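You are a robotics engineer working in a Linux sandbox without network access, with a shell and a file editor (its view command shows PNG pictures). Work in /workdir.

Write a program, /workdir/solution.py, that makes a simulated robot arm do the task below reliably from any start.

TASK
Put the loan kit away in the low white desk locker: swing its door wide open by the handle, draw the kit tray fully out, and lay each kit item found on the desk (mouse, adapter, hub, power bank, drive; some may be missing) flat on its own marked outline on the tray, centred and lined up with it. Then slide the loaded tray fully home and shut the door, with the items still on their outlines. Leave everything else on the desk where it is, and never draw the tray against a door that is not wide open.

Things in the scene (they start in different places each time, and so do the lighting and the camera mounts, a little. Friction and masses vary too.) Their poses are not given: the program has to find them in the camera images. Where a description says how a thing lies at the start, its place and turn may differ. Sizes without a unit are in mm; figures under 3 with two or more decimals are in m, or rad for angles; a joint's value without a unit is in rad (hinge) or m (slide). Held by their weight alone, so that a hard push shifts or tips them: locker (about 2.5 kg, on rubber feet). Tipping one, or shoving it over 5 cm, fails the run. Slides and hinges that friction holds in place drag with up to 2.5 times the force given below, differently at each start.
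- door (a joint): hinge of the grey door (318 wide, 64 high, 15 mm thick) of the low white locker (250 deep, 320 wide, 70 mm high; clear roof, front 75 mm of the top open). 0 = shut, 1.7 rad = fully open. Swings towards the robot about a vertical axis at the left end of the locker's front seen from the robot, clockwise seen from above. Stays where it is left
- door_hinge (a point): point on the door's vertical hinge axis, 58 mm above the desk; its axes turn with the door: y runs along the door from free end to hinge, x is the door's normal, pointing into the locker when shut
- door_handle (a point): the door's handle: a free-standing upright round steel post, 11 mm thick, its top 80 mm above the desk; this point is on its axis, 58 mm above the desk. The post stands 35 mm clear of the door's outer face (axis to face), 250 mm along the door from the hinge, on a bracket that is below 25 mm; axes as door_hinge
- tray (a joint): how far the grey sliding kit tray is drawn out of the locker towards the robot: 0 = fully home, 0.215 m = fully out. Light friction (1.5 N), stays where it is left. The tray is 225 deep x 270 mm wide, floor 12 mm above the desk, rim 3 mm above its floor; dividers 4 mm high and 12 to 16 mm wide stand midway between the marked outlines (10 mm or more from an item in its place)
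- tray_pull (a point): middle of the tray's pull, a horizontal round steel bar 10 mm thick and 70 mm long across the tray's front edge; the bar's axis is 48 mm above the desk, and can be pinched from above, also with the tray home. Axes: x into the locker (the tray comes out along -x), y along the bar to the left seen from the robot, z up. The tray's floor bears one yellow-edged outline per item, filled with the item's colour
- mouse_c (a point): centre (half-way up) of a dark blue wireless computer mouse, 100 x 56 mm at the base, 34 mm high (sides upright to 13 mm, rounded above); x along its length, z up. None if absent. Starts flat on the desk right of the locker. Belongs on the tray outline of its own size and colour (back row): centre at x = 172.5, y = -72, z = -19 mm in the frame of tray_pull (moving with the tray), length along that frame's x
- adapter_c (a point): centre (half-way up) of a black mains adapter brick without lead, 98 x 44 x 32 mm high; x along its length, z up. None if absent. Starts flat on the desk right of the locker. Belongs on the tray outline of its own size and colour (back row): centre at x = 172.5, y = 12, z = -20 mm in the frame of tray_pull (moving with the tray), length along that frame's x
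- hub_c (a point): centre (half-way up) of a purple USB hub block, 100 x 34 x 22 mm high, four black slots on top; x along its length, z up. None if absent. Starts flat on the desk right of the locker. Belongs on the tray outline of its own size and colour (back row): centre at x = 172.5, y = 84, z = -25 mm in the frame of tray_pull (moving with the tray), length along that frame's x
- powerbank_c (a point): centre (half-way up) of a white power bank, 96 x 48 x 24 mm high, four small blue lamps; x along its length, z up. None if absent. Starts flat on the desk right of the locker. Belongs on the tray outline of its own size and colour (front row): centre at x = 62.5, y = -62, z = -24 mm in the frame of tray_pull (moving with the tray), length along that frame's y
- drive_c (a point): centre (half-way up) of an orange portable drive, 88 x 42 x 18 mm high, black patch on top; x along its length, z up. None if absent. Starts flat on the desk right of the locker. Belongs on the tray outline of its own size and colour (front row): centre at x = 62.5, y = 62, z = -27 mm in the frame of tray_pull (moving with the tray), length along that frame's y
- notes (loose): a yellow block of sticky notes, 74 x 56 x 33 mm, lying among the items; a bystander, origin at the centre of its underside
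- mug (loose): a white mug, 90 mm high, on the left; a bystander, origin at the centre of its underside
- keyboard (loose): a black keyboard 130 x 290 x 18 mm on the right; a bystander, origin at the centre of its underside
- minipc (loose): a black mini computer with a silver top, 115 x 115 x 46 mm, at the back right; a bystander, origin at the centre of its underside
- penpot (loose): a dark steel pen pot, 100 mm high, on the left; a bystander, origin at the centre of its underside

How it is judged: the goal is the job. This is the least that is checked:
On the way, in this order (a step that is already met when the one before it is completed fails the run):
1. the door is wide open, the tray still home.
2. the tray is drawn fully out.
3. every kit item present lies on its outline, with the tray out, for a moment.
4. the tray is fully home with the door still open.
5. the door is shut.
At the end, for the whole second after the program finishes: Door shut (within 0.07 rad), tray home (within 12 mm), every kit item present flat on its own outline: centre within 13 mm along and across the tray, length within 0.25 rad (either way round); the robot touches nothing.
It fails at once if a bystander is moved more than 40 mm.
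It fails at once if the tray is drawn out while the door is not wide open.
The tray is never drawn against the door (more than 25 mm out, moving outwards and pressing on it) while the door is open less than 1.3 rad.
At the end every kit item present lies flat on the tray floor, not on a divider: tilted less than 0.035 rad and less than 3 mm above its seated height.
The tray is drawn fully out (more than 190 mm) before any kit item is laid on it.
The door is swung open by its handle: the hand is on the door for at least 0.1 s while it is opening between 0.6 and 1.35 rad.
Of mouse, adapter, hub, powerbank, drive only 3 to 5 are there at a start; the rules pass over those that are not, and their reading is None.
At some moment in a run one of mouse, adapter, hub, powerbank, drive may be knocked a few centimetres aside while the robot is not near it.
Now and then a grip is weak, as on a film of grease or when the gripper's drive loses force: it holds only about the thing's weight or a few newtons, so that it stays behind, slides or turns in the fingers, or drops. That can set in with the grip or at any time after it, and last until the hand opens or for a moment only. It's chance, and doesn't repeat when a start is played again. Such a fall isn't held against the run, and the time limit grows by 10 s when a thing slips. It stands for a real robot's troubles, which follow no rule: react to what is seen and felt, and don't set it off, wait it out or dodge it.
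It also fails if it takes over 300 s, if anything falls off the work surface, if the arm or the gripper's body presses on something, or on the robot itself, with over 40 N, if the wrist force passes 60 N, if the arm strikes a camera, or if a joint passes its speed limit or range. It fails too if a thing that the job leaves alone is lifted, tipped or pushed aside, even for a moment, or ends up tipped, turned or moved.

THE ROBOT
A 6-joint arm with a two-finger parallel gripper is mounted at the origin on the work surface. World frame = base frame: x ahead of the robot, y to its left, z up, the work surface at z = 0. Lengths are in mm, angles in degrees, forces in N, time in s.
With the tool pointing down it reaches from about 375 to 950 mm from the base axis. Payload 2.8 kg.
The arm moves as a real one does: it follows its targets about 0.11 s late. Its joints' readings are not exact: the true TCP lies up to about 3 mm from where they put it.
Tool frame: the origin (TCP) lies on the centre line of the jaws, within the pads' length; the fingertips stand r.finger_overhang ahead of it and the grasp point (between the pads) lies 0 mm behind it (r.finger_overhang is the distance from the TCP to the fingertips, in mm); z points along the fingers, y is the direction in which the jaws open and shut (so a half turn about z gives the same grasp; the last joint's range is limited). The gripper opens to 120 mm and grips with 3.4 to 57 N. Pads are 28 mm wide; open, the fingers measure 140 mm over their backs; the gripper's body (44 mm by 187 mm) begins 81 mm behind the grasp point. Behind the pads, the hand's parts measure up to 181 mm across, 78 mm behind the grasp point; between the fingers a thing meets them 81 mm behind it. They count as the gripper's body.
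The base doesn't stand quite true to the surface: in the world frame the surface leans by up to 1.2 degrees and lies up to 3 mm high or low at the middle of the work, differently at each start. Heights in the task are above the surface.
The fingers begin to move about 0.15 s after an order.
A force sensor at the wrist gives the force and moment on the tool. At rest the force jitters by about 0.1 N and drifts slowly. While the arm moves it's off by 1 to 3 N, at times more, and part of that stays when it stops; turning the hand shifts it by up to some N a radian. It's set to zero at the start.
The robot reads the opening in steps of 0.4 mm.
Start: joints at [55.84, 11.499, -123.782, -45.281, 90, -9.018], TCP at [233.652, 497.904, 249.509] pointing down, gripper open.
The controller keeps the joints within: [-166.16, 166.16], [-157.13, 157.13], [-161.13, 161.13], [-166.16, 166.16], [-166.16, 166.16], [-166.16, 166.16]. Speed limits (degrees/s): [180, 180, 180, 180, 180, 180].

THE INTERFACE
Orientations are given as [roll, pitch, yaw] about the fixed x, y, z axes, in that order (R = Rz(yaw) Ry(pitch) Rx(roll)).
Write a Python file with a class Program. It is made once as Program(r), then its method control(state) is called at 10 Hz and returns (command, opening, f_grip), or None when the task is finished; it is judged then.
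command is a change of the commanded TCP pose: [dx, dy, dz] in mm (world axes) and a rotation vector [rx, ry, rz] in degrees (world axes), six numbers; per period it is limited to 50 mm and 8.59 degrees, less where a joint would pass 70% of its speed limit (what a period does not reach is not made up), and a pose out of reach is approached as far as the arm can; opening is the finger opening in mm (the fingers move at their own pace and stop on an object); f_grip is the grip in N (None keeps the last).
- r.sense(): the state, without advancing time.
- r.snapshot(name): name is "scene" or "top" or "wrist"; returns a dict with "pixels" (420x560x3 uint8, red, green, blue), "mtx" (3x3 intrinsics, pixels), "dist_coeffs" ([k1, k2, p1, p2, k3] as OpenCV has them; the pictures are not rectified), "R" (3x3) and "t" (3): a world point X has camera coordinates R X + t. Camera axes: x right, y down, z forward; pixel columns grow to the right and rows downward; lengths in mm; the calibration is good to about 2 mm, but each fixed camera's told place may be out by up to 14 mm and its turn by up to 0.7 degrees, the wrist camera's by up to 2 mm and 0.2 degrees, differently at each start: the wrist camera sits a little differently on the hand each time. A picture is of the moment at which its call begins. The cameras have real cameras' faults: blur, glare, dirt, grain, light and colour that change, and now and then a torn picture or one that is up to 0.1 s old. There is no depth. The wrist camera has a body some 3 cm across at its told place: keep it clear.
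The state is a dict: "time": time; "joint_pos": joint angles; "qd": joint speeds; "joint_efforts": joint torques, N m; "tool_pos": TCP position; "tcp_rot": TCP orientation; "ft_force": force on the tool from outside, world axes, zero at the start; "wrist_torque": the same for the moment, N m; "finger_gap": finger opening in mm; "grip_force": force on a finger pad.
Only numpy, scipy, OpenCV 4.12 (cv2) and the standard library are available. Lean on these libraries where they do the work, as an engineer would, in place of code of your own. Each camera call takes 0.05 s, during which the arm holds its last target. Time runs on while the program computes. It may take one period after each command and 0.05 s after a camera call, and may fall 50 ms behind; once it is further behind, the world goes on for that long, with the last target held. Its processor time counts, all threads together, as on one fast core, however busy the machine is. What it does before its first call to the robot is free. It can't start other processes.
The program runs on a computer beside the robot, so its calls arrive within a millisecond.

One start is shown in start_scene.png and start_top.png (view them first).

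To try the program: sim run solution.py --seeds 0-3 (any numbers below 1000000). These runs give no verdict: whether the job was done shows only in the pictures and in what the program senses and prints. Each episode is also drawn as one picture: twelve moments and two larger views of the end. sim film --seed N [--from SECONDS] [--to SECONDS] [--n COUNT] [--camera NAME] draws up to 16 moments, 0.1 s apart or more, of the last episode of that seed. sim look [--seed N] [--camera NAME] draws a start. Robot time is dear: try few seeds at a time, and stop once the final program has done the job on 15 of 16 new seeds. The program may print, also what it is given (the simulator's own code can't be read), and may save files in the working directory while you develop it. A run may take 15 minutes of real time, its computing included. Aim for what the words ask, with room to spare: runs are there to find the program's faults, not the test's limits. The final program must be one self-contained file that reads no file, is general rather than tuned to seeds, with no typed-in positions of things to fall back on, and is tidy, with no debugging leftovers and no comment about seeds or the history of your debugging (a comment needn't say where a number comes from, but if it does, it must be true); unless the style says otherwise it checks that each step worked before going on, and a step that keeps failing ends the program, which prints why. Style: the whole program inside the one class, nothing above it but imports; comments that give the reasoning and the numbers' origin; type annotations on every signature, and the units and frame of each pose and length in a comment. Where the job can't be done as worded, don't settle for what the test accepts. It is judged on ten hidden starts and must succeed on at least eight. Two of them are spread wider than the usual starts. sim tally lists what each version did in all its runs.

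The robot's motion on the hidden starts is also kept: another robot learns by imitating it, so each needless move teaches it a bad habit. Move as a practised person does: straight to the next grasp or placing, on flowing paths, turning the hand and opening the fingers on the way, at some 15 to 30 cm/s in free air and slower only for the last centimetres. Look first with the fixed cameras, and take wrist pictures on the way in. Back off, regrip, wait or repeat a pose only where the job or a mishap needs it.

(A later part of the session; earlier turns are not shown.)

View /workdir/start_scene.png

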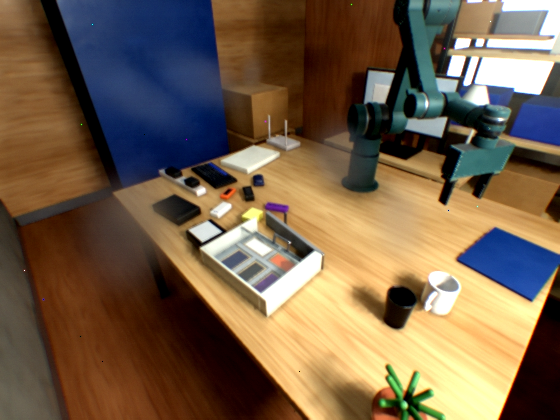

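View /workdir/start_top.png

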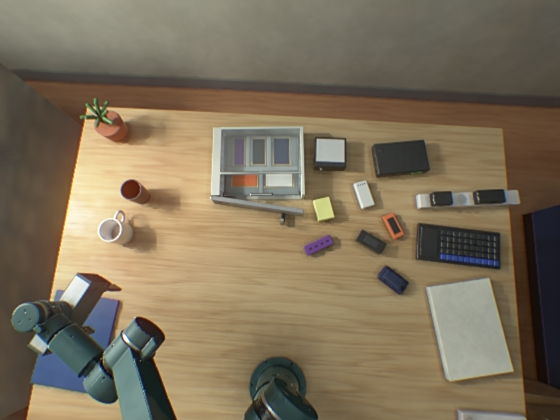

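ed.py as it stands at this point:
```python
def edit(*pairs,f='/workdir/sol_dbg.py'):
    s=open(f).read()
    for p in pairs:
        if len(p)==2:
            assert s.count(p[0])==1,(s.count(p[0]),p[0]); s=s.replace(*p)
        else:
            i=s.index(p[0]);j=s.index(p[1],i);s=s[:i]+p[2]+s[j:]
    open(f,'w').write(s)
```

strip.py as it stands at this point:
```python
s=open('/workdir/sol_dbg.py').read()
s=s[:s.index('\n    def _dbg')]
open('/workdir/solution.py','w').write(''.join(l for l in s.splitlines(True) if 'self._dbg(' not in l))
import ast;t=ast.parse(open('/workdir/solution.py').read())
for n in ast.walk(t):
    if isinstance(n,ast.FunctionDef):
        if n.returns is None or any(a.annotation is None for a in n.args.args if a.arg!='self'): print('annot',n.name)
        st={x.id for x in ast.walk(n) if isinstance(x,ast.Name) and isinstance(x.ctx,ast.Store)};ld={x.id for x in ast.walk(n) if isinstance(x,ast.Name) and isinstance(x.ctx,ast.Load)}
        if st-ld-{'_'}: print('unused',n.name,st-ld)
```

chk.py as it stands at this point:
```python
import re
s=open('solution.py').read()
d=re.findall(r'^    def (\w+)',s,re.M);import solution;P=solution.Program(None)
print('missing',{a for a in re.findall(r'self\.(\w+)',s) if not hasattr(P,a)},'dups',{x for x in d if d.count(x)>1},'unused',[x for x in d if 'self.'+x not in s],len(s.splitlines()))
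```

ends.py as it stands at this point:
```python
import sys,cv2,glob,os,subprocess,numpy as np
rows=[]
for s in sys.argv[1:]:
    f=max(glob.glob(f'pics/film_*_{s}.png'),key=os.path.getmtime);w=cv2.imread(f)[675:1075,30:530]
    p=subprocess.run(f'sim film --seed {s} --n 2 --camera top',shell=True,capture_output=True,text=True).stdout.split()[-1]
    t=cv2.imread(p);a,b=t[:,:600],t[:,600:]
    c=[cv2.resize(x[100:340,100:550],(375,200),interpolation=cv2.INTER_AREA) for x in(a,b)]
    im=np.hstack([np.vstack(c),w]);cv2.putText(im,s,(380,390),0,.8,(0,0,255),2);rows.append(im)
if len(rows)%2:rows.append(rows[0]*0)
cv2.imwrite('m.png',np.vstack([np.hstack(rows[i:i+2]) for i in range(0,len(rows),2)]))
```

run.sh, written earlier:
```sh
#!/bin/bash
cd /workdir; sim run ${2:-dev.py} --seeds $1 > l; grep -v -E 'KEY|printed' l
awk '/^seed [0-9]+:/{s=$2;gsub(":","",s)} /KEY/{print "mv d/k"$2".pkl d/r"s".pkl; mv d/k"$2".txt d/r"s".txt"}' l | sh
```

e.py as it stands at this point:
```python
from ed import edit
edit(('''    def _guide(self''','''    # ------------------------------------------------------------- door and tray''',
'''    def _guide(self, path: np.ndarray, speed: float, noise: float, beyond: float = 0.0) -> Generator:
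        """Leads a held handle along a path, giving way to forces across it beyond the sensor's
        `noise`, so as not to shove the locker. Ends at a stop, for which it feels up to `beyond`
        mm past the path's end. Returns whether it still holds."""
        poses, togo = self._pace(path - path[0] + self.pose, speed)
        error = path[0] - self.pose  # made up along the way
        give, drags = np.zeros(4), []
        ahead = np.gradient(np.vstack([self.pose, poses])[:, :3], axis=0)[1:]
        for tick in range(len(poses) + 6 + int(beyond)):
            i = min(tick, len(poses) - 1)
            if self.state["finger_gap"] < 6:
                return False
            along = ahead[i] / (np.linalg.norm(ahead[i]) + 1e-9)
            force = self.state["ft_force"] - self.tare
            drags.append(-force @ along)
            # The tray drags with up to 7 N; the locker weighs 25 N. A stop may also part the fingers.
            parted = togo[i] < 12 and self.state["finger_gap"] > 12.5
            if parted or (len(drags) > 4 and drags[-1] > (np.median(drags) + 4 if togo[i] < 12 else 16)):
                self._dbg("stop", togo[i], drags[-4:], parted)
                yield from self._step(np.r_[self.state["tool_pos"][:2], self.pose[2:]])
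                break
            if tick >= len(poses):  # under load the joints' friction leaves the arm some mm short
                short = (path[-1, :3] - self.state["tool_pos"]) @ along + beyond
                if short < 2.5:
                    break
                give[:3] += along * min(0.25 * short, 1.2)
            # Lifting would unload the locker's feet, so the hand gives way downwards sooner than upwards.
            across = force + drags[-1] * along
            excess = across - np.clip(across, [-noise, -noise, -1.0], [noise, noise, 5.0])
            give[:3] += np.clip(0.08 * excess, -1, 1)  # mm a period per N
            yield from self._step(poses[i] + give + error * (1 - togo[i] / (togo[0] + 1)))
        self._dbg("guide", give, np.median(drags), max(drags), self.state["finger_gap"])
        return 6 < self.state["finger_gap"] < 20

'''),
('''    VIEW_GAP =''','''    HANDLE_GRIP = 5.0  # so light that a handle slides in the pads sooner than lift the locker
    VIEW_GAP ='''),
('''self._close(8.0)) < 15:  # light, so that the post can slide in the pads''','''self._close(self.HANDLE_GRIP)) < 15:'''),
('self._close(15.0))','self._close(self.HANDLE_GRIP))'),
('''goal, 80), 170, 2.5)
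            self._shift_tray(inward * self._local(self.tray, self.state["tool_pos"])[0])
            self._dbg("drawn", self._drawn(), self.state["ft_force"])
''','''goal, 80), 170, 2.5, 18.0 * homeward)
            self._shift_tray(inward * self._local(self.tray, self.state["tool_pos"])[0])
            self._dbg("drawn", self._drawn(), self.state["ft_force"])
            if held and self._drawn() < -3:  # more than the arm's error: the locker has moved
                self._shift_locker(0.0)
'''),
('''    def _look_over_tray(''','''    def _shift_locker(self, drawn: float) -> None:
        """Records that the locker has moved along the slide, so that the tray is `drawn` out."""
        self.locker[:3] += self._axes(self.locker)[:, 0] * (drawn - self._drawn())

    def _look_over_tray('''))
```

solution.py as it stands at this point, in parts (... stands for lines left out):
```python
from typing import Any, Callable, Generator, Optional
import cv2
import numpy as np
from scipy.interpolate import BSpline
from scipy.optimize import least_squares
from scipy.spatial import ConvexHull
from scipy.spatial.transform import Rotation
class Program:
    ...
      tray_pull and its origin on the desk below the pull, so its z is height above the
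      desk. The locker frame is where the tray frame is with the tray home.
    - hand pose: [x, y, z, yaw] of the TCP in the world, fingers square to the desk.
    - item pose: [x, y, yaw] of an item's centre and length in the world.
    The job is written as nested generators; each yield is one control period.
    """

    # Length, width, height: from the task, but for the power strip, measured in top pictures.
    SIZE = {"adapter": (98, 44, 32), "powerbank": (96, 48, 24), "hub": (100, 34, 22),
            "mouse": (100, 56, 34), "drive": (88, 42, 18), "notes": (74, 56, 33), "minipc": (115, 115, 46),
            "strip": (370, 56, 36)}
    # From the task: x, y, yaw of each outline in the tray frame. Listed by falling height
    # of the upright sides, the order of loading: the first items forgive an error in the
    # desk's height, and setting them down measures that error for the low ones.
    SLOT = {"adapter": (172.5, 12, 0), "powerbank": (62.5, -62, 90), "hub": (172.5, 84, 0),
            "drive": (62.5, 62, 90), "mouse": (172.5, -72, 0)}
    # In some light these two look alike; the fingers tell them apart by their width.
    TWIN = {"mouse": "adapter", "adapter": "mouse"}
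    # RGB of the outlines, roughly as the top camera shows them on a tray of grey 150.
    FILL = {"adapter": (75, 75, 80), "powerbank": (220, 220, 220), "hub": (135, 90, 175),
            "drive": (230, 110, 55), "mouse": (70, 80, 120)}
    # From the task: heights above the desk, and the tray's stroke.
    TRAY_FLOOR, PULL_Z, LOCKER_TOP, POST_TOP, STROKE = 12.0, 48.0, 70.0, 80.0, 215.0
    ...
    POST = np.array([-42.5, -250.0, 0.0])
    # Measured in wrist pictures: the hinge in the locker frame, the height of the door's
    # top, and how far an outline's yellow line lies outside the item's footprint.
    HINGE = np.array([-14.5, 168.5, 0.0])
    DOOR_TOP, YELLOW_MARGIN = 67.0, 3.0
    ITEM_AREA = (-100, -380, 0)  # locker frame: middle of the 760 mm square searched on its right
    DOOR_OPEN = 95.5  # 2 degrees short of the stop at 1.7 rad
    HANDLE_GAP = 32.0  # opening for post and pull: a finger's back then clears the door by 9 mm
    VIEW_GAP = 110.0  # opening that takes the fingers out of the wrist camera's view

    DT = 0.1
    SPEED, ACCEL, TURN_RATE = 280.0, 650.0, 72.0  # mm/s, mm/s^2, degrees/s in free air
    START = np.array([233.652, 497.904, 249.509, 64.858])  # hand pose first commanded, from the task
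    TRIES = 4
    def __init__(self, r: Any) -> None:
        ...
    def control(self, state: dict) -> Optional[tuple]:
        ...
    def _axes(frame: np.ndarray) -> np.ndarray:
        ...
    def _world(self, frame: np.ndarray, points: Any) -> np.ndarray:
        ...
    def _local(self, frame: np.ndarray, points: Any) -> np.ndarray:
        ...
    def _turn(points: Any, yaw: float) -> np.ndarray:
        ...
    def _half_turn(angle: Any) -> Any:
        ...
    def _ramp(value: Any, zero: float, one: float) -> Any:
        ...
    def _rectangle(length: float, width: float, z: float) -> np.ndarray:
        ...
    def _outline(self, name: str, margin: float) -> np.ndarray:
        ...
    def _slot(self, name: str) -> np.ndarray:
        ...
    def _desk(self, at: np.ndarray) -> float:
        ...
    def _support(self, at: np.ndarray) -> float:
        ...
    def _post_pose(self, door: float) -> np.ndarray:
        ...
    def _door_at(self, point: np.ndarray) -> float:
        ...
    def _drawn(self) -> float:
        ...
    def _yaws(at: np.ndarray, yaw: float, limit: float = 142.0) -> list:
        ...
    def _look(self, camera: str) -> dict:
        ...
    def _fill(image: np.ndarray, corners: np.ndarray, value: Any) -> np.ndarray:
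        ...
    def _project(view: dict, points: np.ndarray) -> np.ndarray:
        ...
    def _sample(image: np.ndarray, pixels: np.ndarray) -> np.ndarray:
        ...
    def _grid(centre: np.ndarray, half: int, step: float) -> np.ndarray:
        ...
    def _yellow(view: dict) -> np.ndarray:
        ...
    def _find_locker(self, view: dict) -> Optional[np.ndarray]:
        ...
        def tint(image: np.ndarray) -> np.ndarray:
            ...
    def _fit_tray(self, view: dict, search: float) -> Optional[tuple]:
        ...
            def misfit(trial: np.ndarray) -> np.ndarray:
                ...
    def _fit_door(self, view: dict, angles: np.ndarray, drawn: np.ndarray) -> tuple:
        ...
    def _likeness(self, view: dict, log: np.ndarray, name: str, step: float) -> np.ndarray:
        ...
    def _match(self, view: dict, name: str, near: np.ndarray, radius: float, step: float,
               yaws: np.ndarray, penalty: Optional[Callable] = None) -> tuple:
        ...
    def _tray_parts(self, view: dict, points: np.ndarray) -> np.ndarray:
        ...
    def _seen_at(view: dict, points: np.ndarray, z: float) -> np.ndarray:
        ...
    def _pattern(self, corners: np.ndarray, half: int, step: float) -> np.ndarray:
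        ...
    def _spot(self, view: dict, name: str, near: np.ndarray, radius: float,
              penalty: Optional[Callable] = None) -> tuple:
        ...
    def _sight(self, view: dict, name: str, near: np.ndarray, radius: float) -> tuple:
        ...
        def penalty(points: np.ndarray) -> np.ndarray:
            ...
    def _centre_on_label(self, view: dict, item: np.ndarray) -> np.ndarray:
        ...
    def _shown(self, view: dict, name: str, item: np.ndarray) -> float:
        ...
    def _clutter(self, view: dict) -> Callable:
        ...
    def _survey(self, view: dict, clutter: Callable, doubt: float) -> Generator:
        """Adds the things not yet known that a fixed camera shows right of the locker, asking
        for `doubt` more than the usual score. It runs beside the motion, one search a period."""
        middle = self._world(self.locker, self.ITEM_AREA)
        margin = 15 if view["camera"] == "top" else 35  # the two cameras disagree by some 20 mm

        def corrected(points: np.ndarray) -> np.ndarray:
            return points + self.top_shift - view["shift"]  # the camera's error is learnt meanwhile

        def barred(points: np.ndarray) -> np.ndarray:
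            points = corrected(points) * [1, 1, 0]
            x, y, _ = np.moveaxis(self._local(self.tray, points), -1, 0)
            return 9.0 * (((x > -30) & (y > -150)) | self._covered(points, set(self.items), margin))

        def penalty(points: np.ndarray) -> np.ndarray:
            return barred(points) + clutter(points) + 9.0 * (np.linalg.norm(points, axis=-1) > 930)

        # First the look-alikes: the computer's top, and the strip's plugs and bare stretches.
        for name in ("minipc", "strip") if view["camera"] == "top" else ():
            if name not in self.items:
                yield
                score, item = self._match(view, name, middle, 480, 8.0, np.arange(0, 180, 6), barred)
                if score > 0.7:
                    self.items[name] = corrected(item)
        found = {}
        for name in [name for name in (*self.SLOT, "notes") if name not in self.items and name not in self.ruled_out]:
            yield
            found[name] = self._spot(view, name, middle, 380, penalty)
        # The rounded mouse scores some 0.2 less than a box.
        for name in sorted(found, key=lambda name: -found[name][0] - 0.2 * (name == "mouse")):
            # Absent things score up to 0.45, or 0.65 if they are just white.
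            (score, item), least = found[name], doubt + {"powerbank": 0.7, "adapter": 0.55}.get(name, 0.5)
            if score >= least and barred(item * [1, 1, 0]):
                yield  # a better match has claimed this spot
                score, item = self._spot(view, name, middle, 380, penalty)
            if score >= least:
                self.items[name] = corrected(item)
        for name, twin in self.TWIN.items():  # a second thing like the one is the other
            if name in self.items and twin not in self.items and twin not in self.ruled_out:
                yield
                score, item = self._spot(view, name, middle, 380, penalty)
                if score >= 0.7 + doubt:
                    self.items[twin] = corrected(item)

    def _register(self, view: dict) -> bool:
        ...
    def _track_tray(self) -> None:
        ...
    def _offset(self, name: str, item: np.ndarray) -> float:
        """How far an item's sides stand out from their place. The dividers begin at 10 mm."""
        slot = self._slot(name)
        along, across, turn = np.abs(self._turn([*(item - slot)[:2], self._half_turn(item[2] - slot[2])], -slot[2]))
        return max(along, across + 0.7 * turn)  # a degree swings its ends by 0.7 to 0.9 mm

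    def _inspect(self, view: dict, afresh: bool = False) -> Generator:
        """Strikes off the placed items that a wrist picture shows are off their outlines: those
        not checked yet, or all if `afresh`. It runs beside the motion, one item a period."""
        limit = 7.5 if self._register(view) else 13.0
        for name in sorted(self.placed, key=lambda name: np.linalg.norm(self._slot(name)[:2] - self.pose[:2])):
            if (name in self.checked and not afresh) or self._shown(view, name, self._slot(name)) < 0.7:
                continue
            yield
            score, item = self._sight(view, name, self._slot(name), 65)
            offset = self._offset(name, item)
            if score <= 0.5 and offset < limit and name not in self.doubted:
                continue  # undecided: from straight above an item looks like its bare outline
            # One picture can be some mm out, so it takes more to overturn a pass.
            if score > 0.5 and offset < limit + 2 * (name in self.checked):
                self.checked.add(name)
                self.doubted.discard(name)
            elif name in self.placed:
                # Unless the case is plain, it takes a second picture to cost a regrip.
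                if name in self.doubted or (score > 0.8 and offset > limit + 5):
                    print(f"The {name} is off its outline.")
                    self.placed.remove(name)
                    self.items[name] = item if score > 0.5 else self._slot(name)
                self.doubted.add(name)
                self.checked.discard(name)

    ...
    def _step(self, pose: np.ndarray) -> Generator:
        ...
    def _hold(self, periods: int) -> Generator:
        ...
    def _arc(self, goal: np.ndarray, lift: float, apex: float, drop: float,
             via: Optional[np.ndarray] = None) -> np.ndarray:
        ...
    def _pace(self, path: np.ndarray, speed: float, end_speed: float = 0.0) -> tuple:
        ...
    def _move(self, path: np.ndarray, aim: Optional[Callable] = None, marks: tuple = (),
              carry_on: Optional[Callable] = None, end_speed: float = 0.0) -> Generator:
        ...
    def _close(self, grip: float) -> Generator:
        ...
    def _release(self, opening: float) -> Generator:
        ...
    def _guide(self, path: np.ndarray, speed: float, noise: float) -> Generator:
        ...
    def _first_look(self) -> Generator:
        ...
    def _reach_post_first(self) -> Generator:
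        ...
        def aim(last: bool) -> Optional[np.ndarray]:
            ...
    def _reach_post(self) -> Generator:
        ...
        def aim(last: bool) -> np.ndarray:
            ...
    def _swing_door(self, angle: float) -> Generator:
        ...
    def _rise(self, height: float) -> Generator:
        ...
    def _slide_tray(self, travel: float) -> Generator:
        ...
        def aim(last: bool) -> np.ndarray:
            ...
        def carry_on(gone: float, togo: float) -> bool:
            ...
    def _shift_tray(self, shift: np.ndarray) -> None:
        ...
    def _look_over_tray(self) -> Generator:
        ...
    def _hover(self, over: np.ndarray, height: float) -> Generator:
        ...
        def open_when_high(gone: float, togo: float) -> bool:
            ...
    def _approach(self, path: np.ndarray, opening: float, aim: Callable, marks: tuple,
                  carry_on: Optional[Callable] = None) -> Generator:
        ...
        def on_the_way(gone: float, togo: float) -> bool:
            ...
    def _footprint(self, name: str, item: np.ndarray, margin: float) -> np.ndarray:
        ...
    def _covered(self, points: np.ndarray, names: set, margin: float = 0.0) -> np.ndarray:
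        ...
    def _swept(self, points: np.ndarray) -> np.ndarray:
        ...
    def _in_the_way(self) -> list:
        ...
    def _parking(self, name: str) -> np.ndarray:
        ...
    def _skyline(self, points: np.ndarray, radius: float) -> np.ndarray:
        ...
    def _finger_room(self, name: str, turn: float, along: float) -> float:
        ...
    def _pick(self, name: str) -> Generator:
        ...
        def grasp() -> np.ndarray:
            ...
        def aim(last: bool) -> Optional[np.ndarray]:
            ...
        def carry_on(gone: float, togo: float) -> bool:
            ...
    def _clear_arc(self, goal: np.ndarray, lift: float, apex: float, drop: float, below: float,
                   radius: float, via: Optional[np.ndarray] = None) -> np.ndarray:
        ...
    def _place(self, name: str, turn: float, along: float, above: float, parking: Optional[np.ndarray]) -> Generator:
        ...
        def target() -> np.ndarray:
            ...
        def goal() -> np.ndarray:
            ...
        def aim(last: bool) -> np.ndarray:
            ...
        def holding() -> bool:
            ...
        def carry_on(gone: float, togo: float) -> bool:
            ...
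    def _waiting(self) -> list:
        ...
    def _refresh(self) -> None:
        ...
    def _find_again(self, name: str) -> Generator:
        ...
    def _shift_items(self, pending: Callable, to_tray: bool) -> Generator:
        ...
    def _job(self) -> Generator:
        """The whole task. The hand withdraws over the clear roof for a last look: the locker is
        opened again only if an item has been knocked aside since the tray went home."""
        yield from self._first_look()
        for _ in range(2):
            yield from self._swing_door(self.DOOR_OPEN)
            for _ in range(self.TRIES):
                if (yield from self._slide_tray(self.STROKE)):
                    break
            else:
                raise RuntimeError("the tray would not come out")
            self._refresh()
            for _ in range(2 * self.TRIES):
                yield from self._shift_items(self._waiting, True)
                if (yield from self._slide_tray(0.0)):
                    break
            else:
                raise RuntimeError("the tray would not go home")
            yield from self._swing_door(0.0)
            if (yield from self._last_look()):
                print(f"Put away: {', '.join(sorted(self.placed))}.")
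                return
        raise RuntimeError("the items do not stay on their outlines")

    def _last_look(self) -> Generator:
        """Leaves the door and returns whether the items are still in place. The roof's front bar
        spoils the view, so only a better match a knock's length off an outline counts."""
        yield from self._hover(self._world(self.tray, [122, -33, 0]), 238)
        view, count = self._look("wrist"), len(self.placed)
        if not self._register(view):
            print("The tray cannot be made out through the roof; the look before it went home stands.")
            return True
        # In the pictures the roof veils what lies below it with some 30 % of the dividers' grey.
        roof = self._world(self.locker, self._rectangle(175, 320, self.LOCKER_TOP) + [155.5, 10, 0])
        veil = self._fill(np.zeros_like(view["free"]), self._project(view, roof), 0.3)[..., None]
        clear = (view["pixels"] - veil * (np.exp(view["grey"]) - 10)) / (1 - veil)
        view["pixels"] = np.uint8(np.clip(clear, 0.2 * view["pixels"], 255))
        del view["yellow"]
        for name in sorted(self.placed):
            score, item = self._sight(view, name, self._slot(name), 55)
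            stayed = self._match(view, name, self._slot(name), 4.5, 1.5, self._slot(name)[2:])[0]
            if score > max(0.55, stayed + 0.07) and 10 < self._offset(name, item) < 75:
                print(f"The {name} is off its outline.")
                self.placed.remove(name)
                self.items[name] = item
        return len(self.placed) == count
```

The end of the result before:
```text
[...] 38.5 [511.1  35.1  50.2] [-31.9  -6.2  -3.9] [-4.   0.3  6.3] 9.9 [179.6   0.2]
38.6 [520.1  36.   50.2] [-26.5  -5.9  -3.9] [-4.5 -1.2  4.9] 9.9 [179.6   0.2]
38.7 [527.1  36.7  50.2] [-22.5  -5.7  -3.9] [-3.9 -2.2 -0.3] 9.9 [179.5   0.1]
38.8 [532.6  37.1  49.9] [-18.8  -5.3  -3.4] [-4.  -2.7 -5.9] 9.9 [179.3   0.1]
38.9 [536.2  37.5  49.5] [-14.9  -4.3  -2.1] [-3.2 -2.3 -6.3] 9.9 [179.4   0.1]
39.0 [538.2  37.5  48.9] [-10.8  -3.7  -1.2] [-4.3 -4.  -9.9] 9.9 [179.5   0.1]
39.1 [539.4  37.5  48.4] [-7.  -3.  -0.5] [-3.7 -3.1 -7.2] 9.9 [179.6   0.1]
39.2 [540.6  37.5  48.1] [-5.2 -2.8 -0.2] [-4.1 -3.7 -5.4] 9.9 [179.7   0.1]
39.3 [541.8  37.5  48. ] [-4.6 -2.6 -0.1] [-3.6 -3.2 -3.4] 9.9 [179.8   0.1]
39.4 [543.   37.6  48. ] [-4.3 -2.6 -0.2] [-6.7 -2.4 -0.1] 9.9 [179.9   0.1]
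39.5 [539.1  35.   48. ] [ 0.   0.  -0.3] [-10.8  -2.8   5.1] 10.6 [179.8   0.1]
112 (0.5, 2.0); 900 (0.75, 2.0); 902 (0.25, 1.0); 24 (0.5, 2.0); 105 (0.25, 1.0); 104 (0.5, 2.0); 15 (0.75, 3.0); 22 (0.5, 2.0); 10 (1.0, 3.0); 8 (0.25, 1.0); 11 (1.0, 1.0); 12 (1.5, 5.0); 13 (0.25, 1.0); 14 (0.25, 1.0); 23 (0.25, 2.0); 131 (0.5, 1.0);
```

```bash
cd /workdir && cat > e.py <<'E'
from ed import edit
edit(('''        # In the pictures the roof veils''','''        door, drawn = self._fit_door(view, np.arange(-1, 12, 0.25), np.arange(-4.0, 30))
        shut = door < 3.2 and drawn < 10  # shut and home read up to 1.5 degrees and 5 mm
        self._dbg("shut", door, drawn)
        if not shut:
            print("The door is ajar or the tray is not home.")
            self.door = door
            self._shift_locker(drawn)
        # In the pictures the roof veils'''),
('return len(self.placed) == count','return shut and len(self.placed) == count'),
('''returns whether the items are still in place. The roof's front bar
        spoils the view,''','''returns whether door, tray and items are in place. The roof's front
        bar spoils the view,'''),
('''opened again only if an item has been knocked aside since the tray went home."""''','''opened again only if that shows something amiss, such as an item knocked aside meanwhile."""'''),
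('"the items do not stay on their outlines"','"door, tray or items are still out of place after a second go"'))
E
python3 e.py; python3 strip.py; python3 chk.py; awk 'length>120' solution.py; sim run solution.py --seeds 132 | grep -v -E "drawn,|printed"
```

```text
missing set() dups set() unused ['__init__', 'control'] 1320
seed 132: ran (50.95 s, 0.95 s of it while the program computed)
  peaks (forces smoothed over 0.04 s; joint_speed as a share of its limit): {'wrist_N': 13.02, 'joint_speed': 0.43}
    The mouse slipped from the fingers.
    Put away: adapter, drive, mouse.
1 run
```

```bash
cd /workdir && cat > e.py <<'E'
from ed import edit
edit(('but for the power strip, measured in top pictures.','but for the power strip, estimated from pictures.'),
('# Absent things score up to 0.45, or 0.65 if they are just white.','# Absent things score up to about 0.45; plain black or white is easier to mistake.'),
('# so light that a handle slides in the pads sooner than lift the locker',"# light, so that the pads' friction cannot take much of the locker's weight"),
('# In some light these two look alike;','# In some lights these two look alike;'))
E
python3 e.py; python3 strip.py; sim run solution.py --seeds 133-136 | grep -v -E "drawn,|printed"; python3 ends.py 132 133 134 135 136
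```

View /workdir/m.png

```text
seed 133: ran (64.4 s, 0.75 s of it while the program computed)
  peaks (forces smoothed over 0.04 s; joint_speed as a share of its limit): {'wrist_N': 13.3, 'joint_speed': 0.5}
    Put away: adapter, drive, hub, mouse, powerbank.
seed 134: ran (47.77 s, 1.02 s of it while the program computed)
  peaks (forces smoothed over 0.04 s; joint_speed as a share of its limit): {'wrist_N': 11.82, 'joint_speed': 0.62}
    Put away: adapter, drive, powerbank.
seed 135: ran (53.15 s, 0.95 s of it while the program computed)
  peaks (forces smoothed over 0.04 s; joint_speed as a share of its limit): {'wrist_N': 12.53, 'joint_speed': 0.54}
    The hub slipped from the fingers.
    Put away: adapter, drive, hub.
seed 136: ran (54.89 s, 0.69 s of it while the program computed)
  peaks (forces smoothed over 0.04 s; joint_speed as a share of its limit): {'wrist_N': 12.08, 'joint_speed': 0.49}
    Put away: adapter, drive, hub, mouse.
4 run
```

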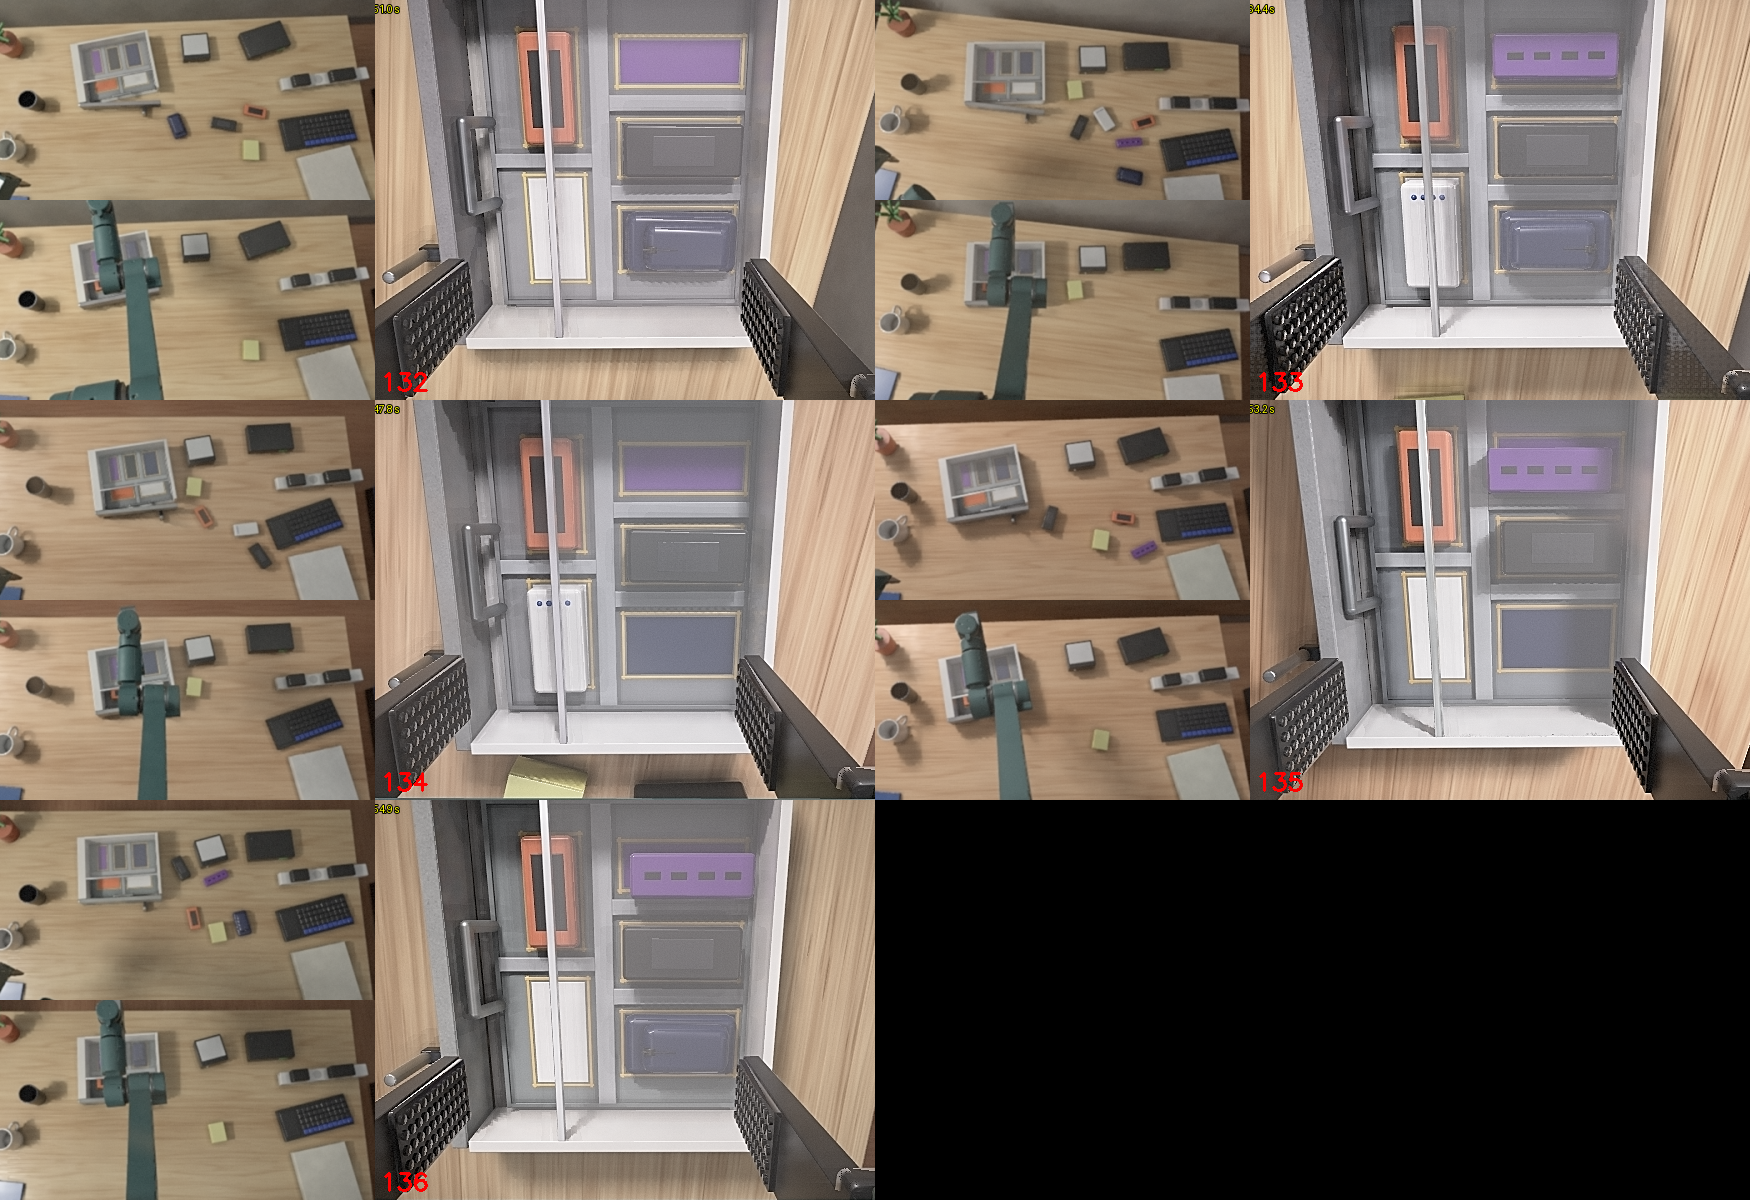

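```bash
cd /workdir && f(){ sim film --seed $1 --from $2 --to $3 --n $4 --camera wrist | awk '{print $2}'; }; python3 -c "
import cv2,sys,numpy as np
cv2.imwrite('m1.png',np.vstack([cv2.imread(p) for p in sys.argv[1:]]))" $(f 135 37.5 40.5 8) $(f 136 39.5 42.5 8);  python3 -c "
import cv2,sys,numpy as np
o=[]
for p in sys.argv[1:]:
    a=cv2.imread(p);o.append(np.hstack([cv2.resize(a[y:y+450,x:x+600][0:200,240:440],None,fx=2.3,fy=2.3,interpolation=cv2.INTER_CUBIC) for y in(0,450) for x in(0,600)]))
cv2.imwrite('m2.png',np.vstack(o))" $(f 135 50.8 53.1 4) $(f 136 52.5 54.8 4)
```

View /workdir/m1.png

View /workdir/m2.png

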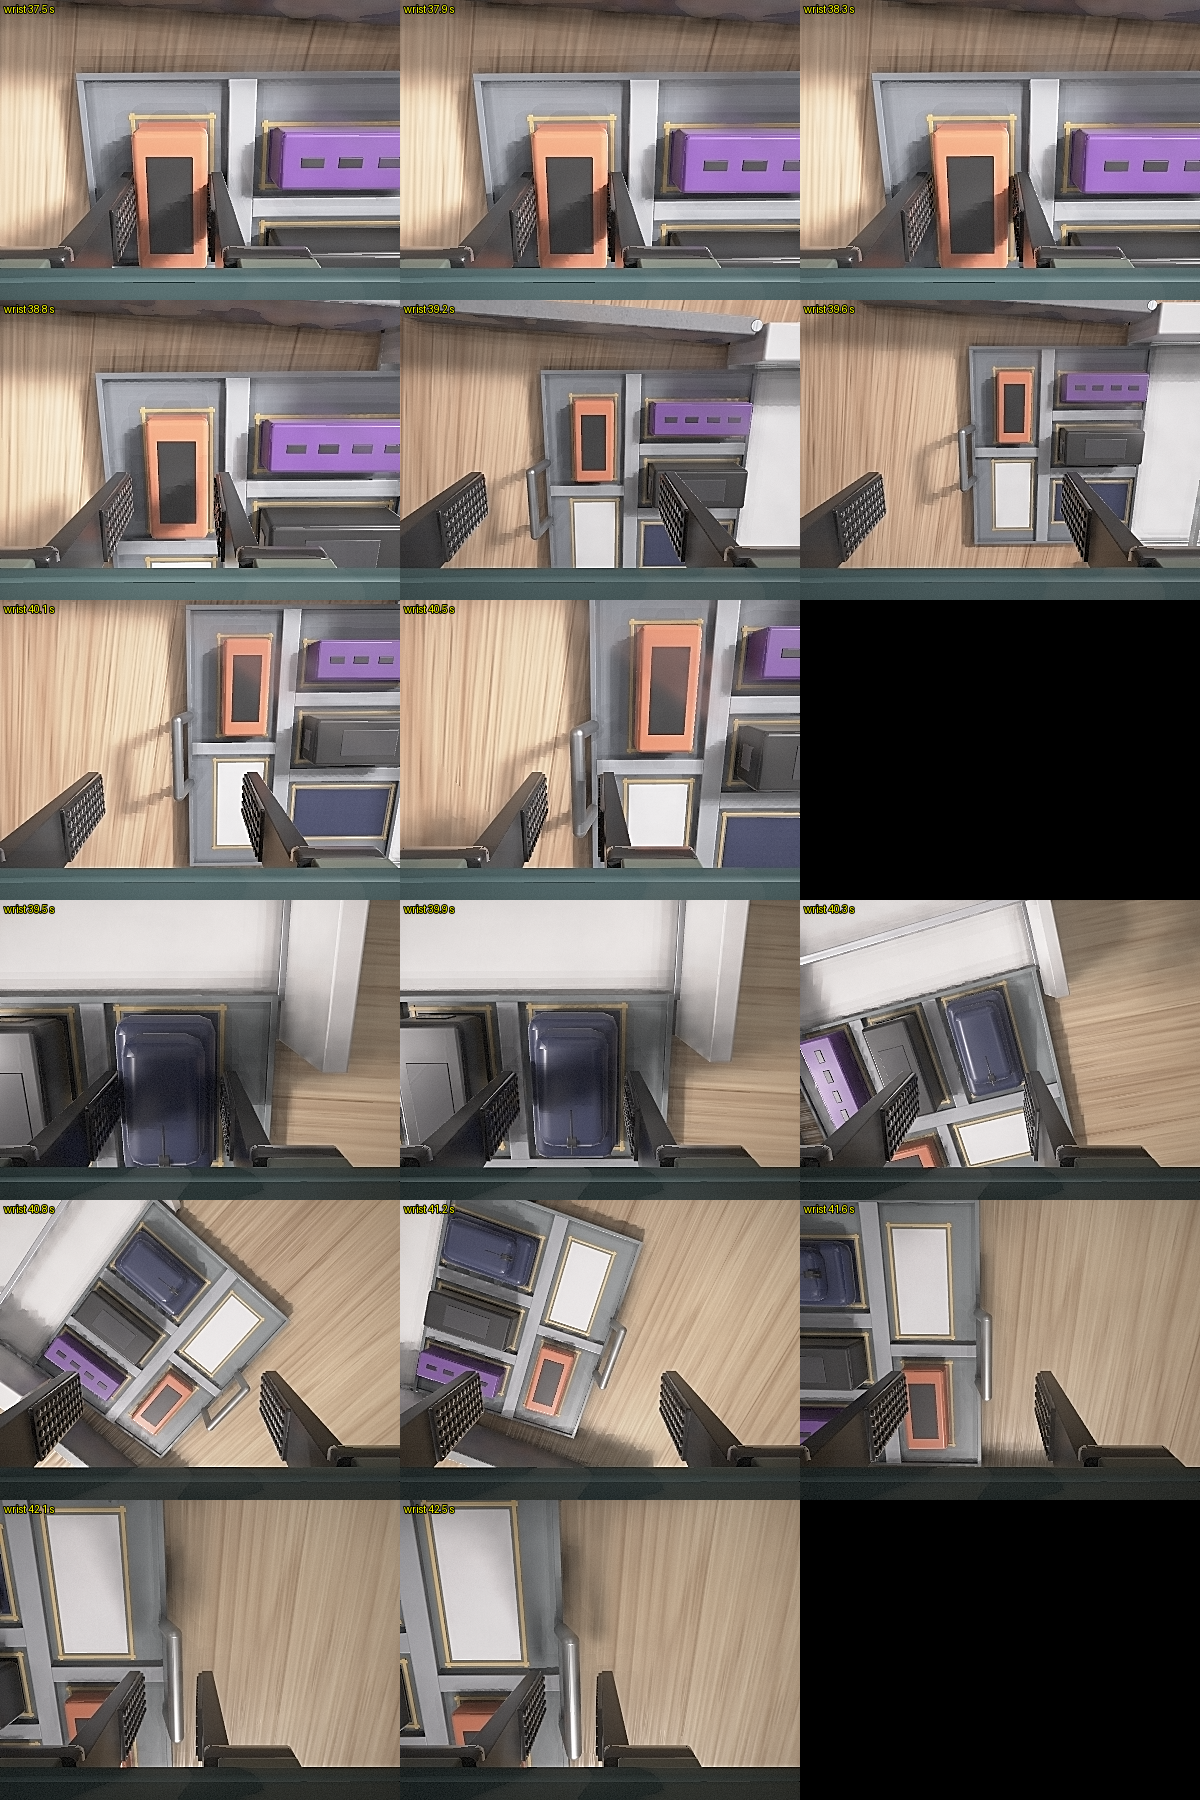

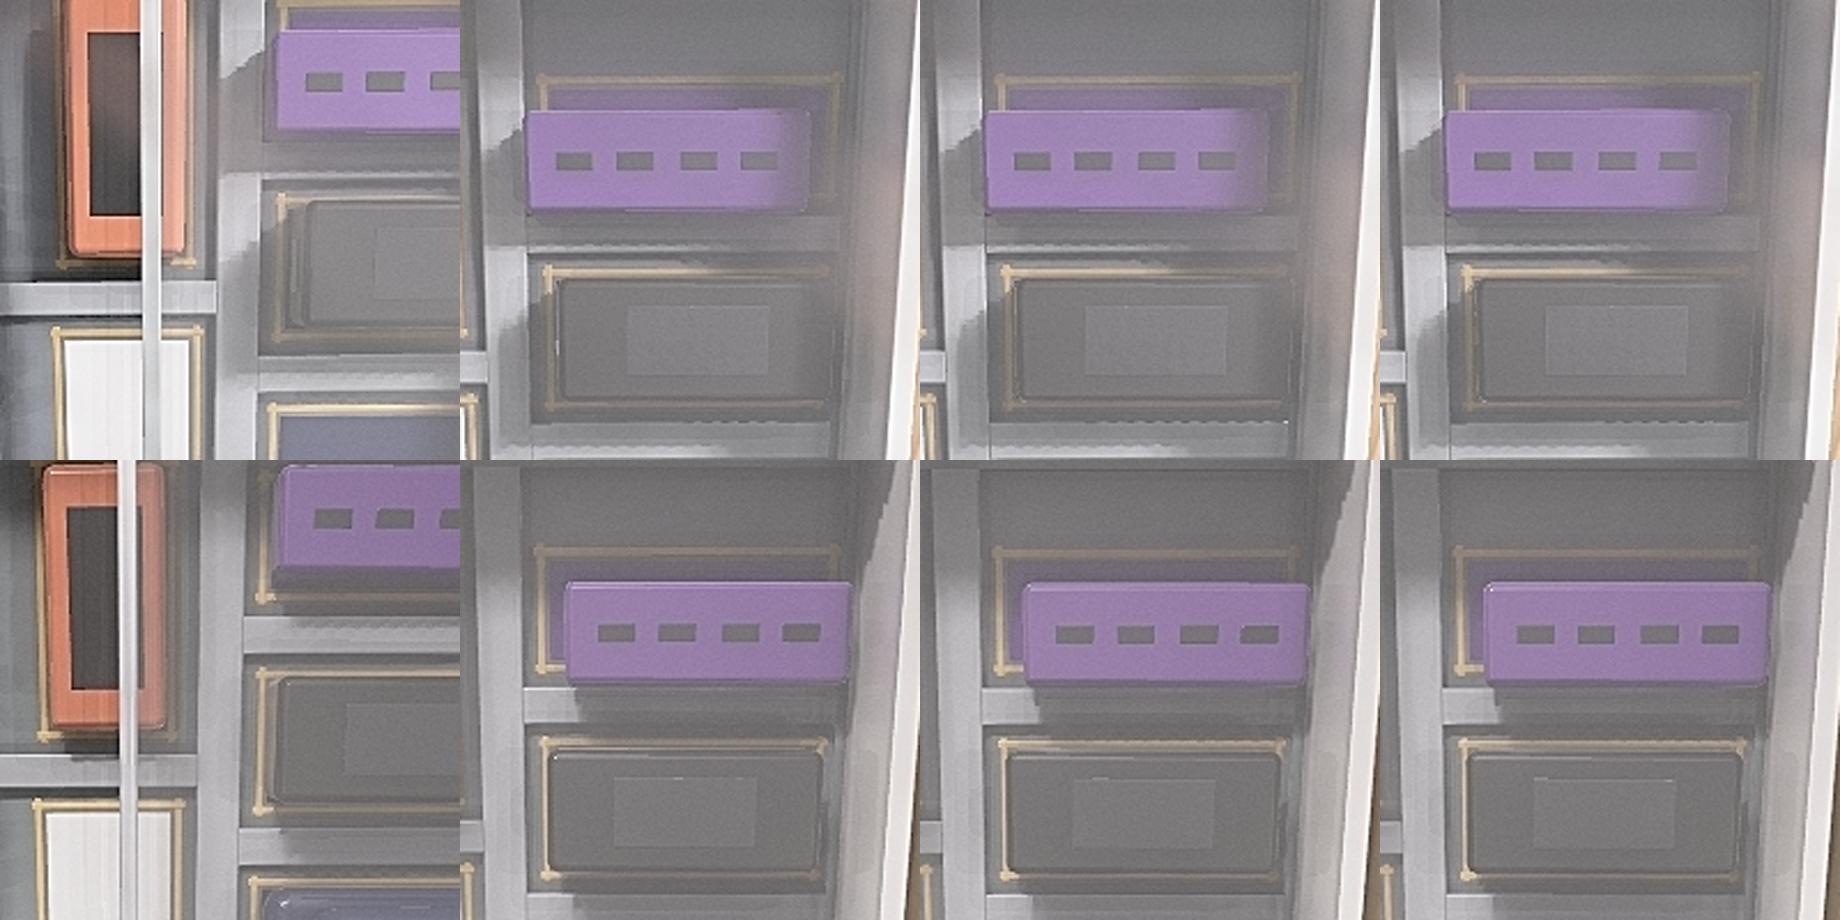

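```bash
cd /workdir && cat > e.py <<'E'
from ed import edit
edit(('if score > max(0.55, stayed + 0.07) and 10 < self','if score > max(0.55, stayed + 0.05) and self.SEATED < self'),
('limit = 7.5 if self._register(view)','limit = self.SEATED if self._register(view)'),
('''    HANDLE_GAP =''','''    SEATED = 7.5  # an item farther off its outline is laid anew; the dividers begin at 10
    HANDLE_GAP ='''),
(''' from their place. The dividers begin at 10 mm."""''',''' from their place."""'''))
E
python3 e.py; python3 strip.py; ./run.sh 135; grep -E " (last|shut|stop|drawn) |door now" d/r135.txt
```

```text
seed 135: ran (78.4 s, 1.35 s of it while the program computed)
  peaks (forces smoothed over 0.04 s; joint_speed as a share of its limit): {'wrist_N': 13.08, 'joint_speed': 0.54}
    The hub is off its outline.
    Put away: adapter, drive, hub.
seed 135 drawn, picture: /workdir/pics/film_175_135.png
1 run
6.8 #6 door now 95.11 [ 7.7 -0.4 -2. ]
11.8 #7 drawn 214.01 [ 6.7 -0.1  1.9]
39.7 #31 stop 0.00 (1.09 1.31 1.80 7.19) False
39.8 #31 drawn -1.70 [-9.  -6.3  7.4]
45.9 #33 door now 0.40 [-0.7 -5.7 -2.6]
48.1 #34 shut 0.50 1.00
48.1 #34 last adapter 0.91 1.03 3.80
48.1 #34 last drive 1.46 1.47 1.67
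48.1 #34 last hub 1.50 0.97 9.93
53.6 #36 door now 95.10 [ 2.6 -0.3  5.4]
58.6 #37 drawn 213.65 [1.3 2.3 0.4]
68.5 #48 stop 0.00 (-0.45 0.31 1.16 9.83) False
68.6 #48 drawn -1.83 [-8.4 -6.2  5.4]
74.5 #50 door now 0.23 [-1.3 -1.5 -5.3]
76.7 #51 shut 0.25 0.00
76.7 #51 last adapter 0.84 1.00 3.36
76.7 #51 last drive 1.45 1.47 2.51
76.7 #51 last hub 1.50 1.52 4.19
```

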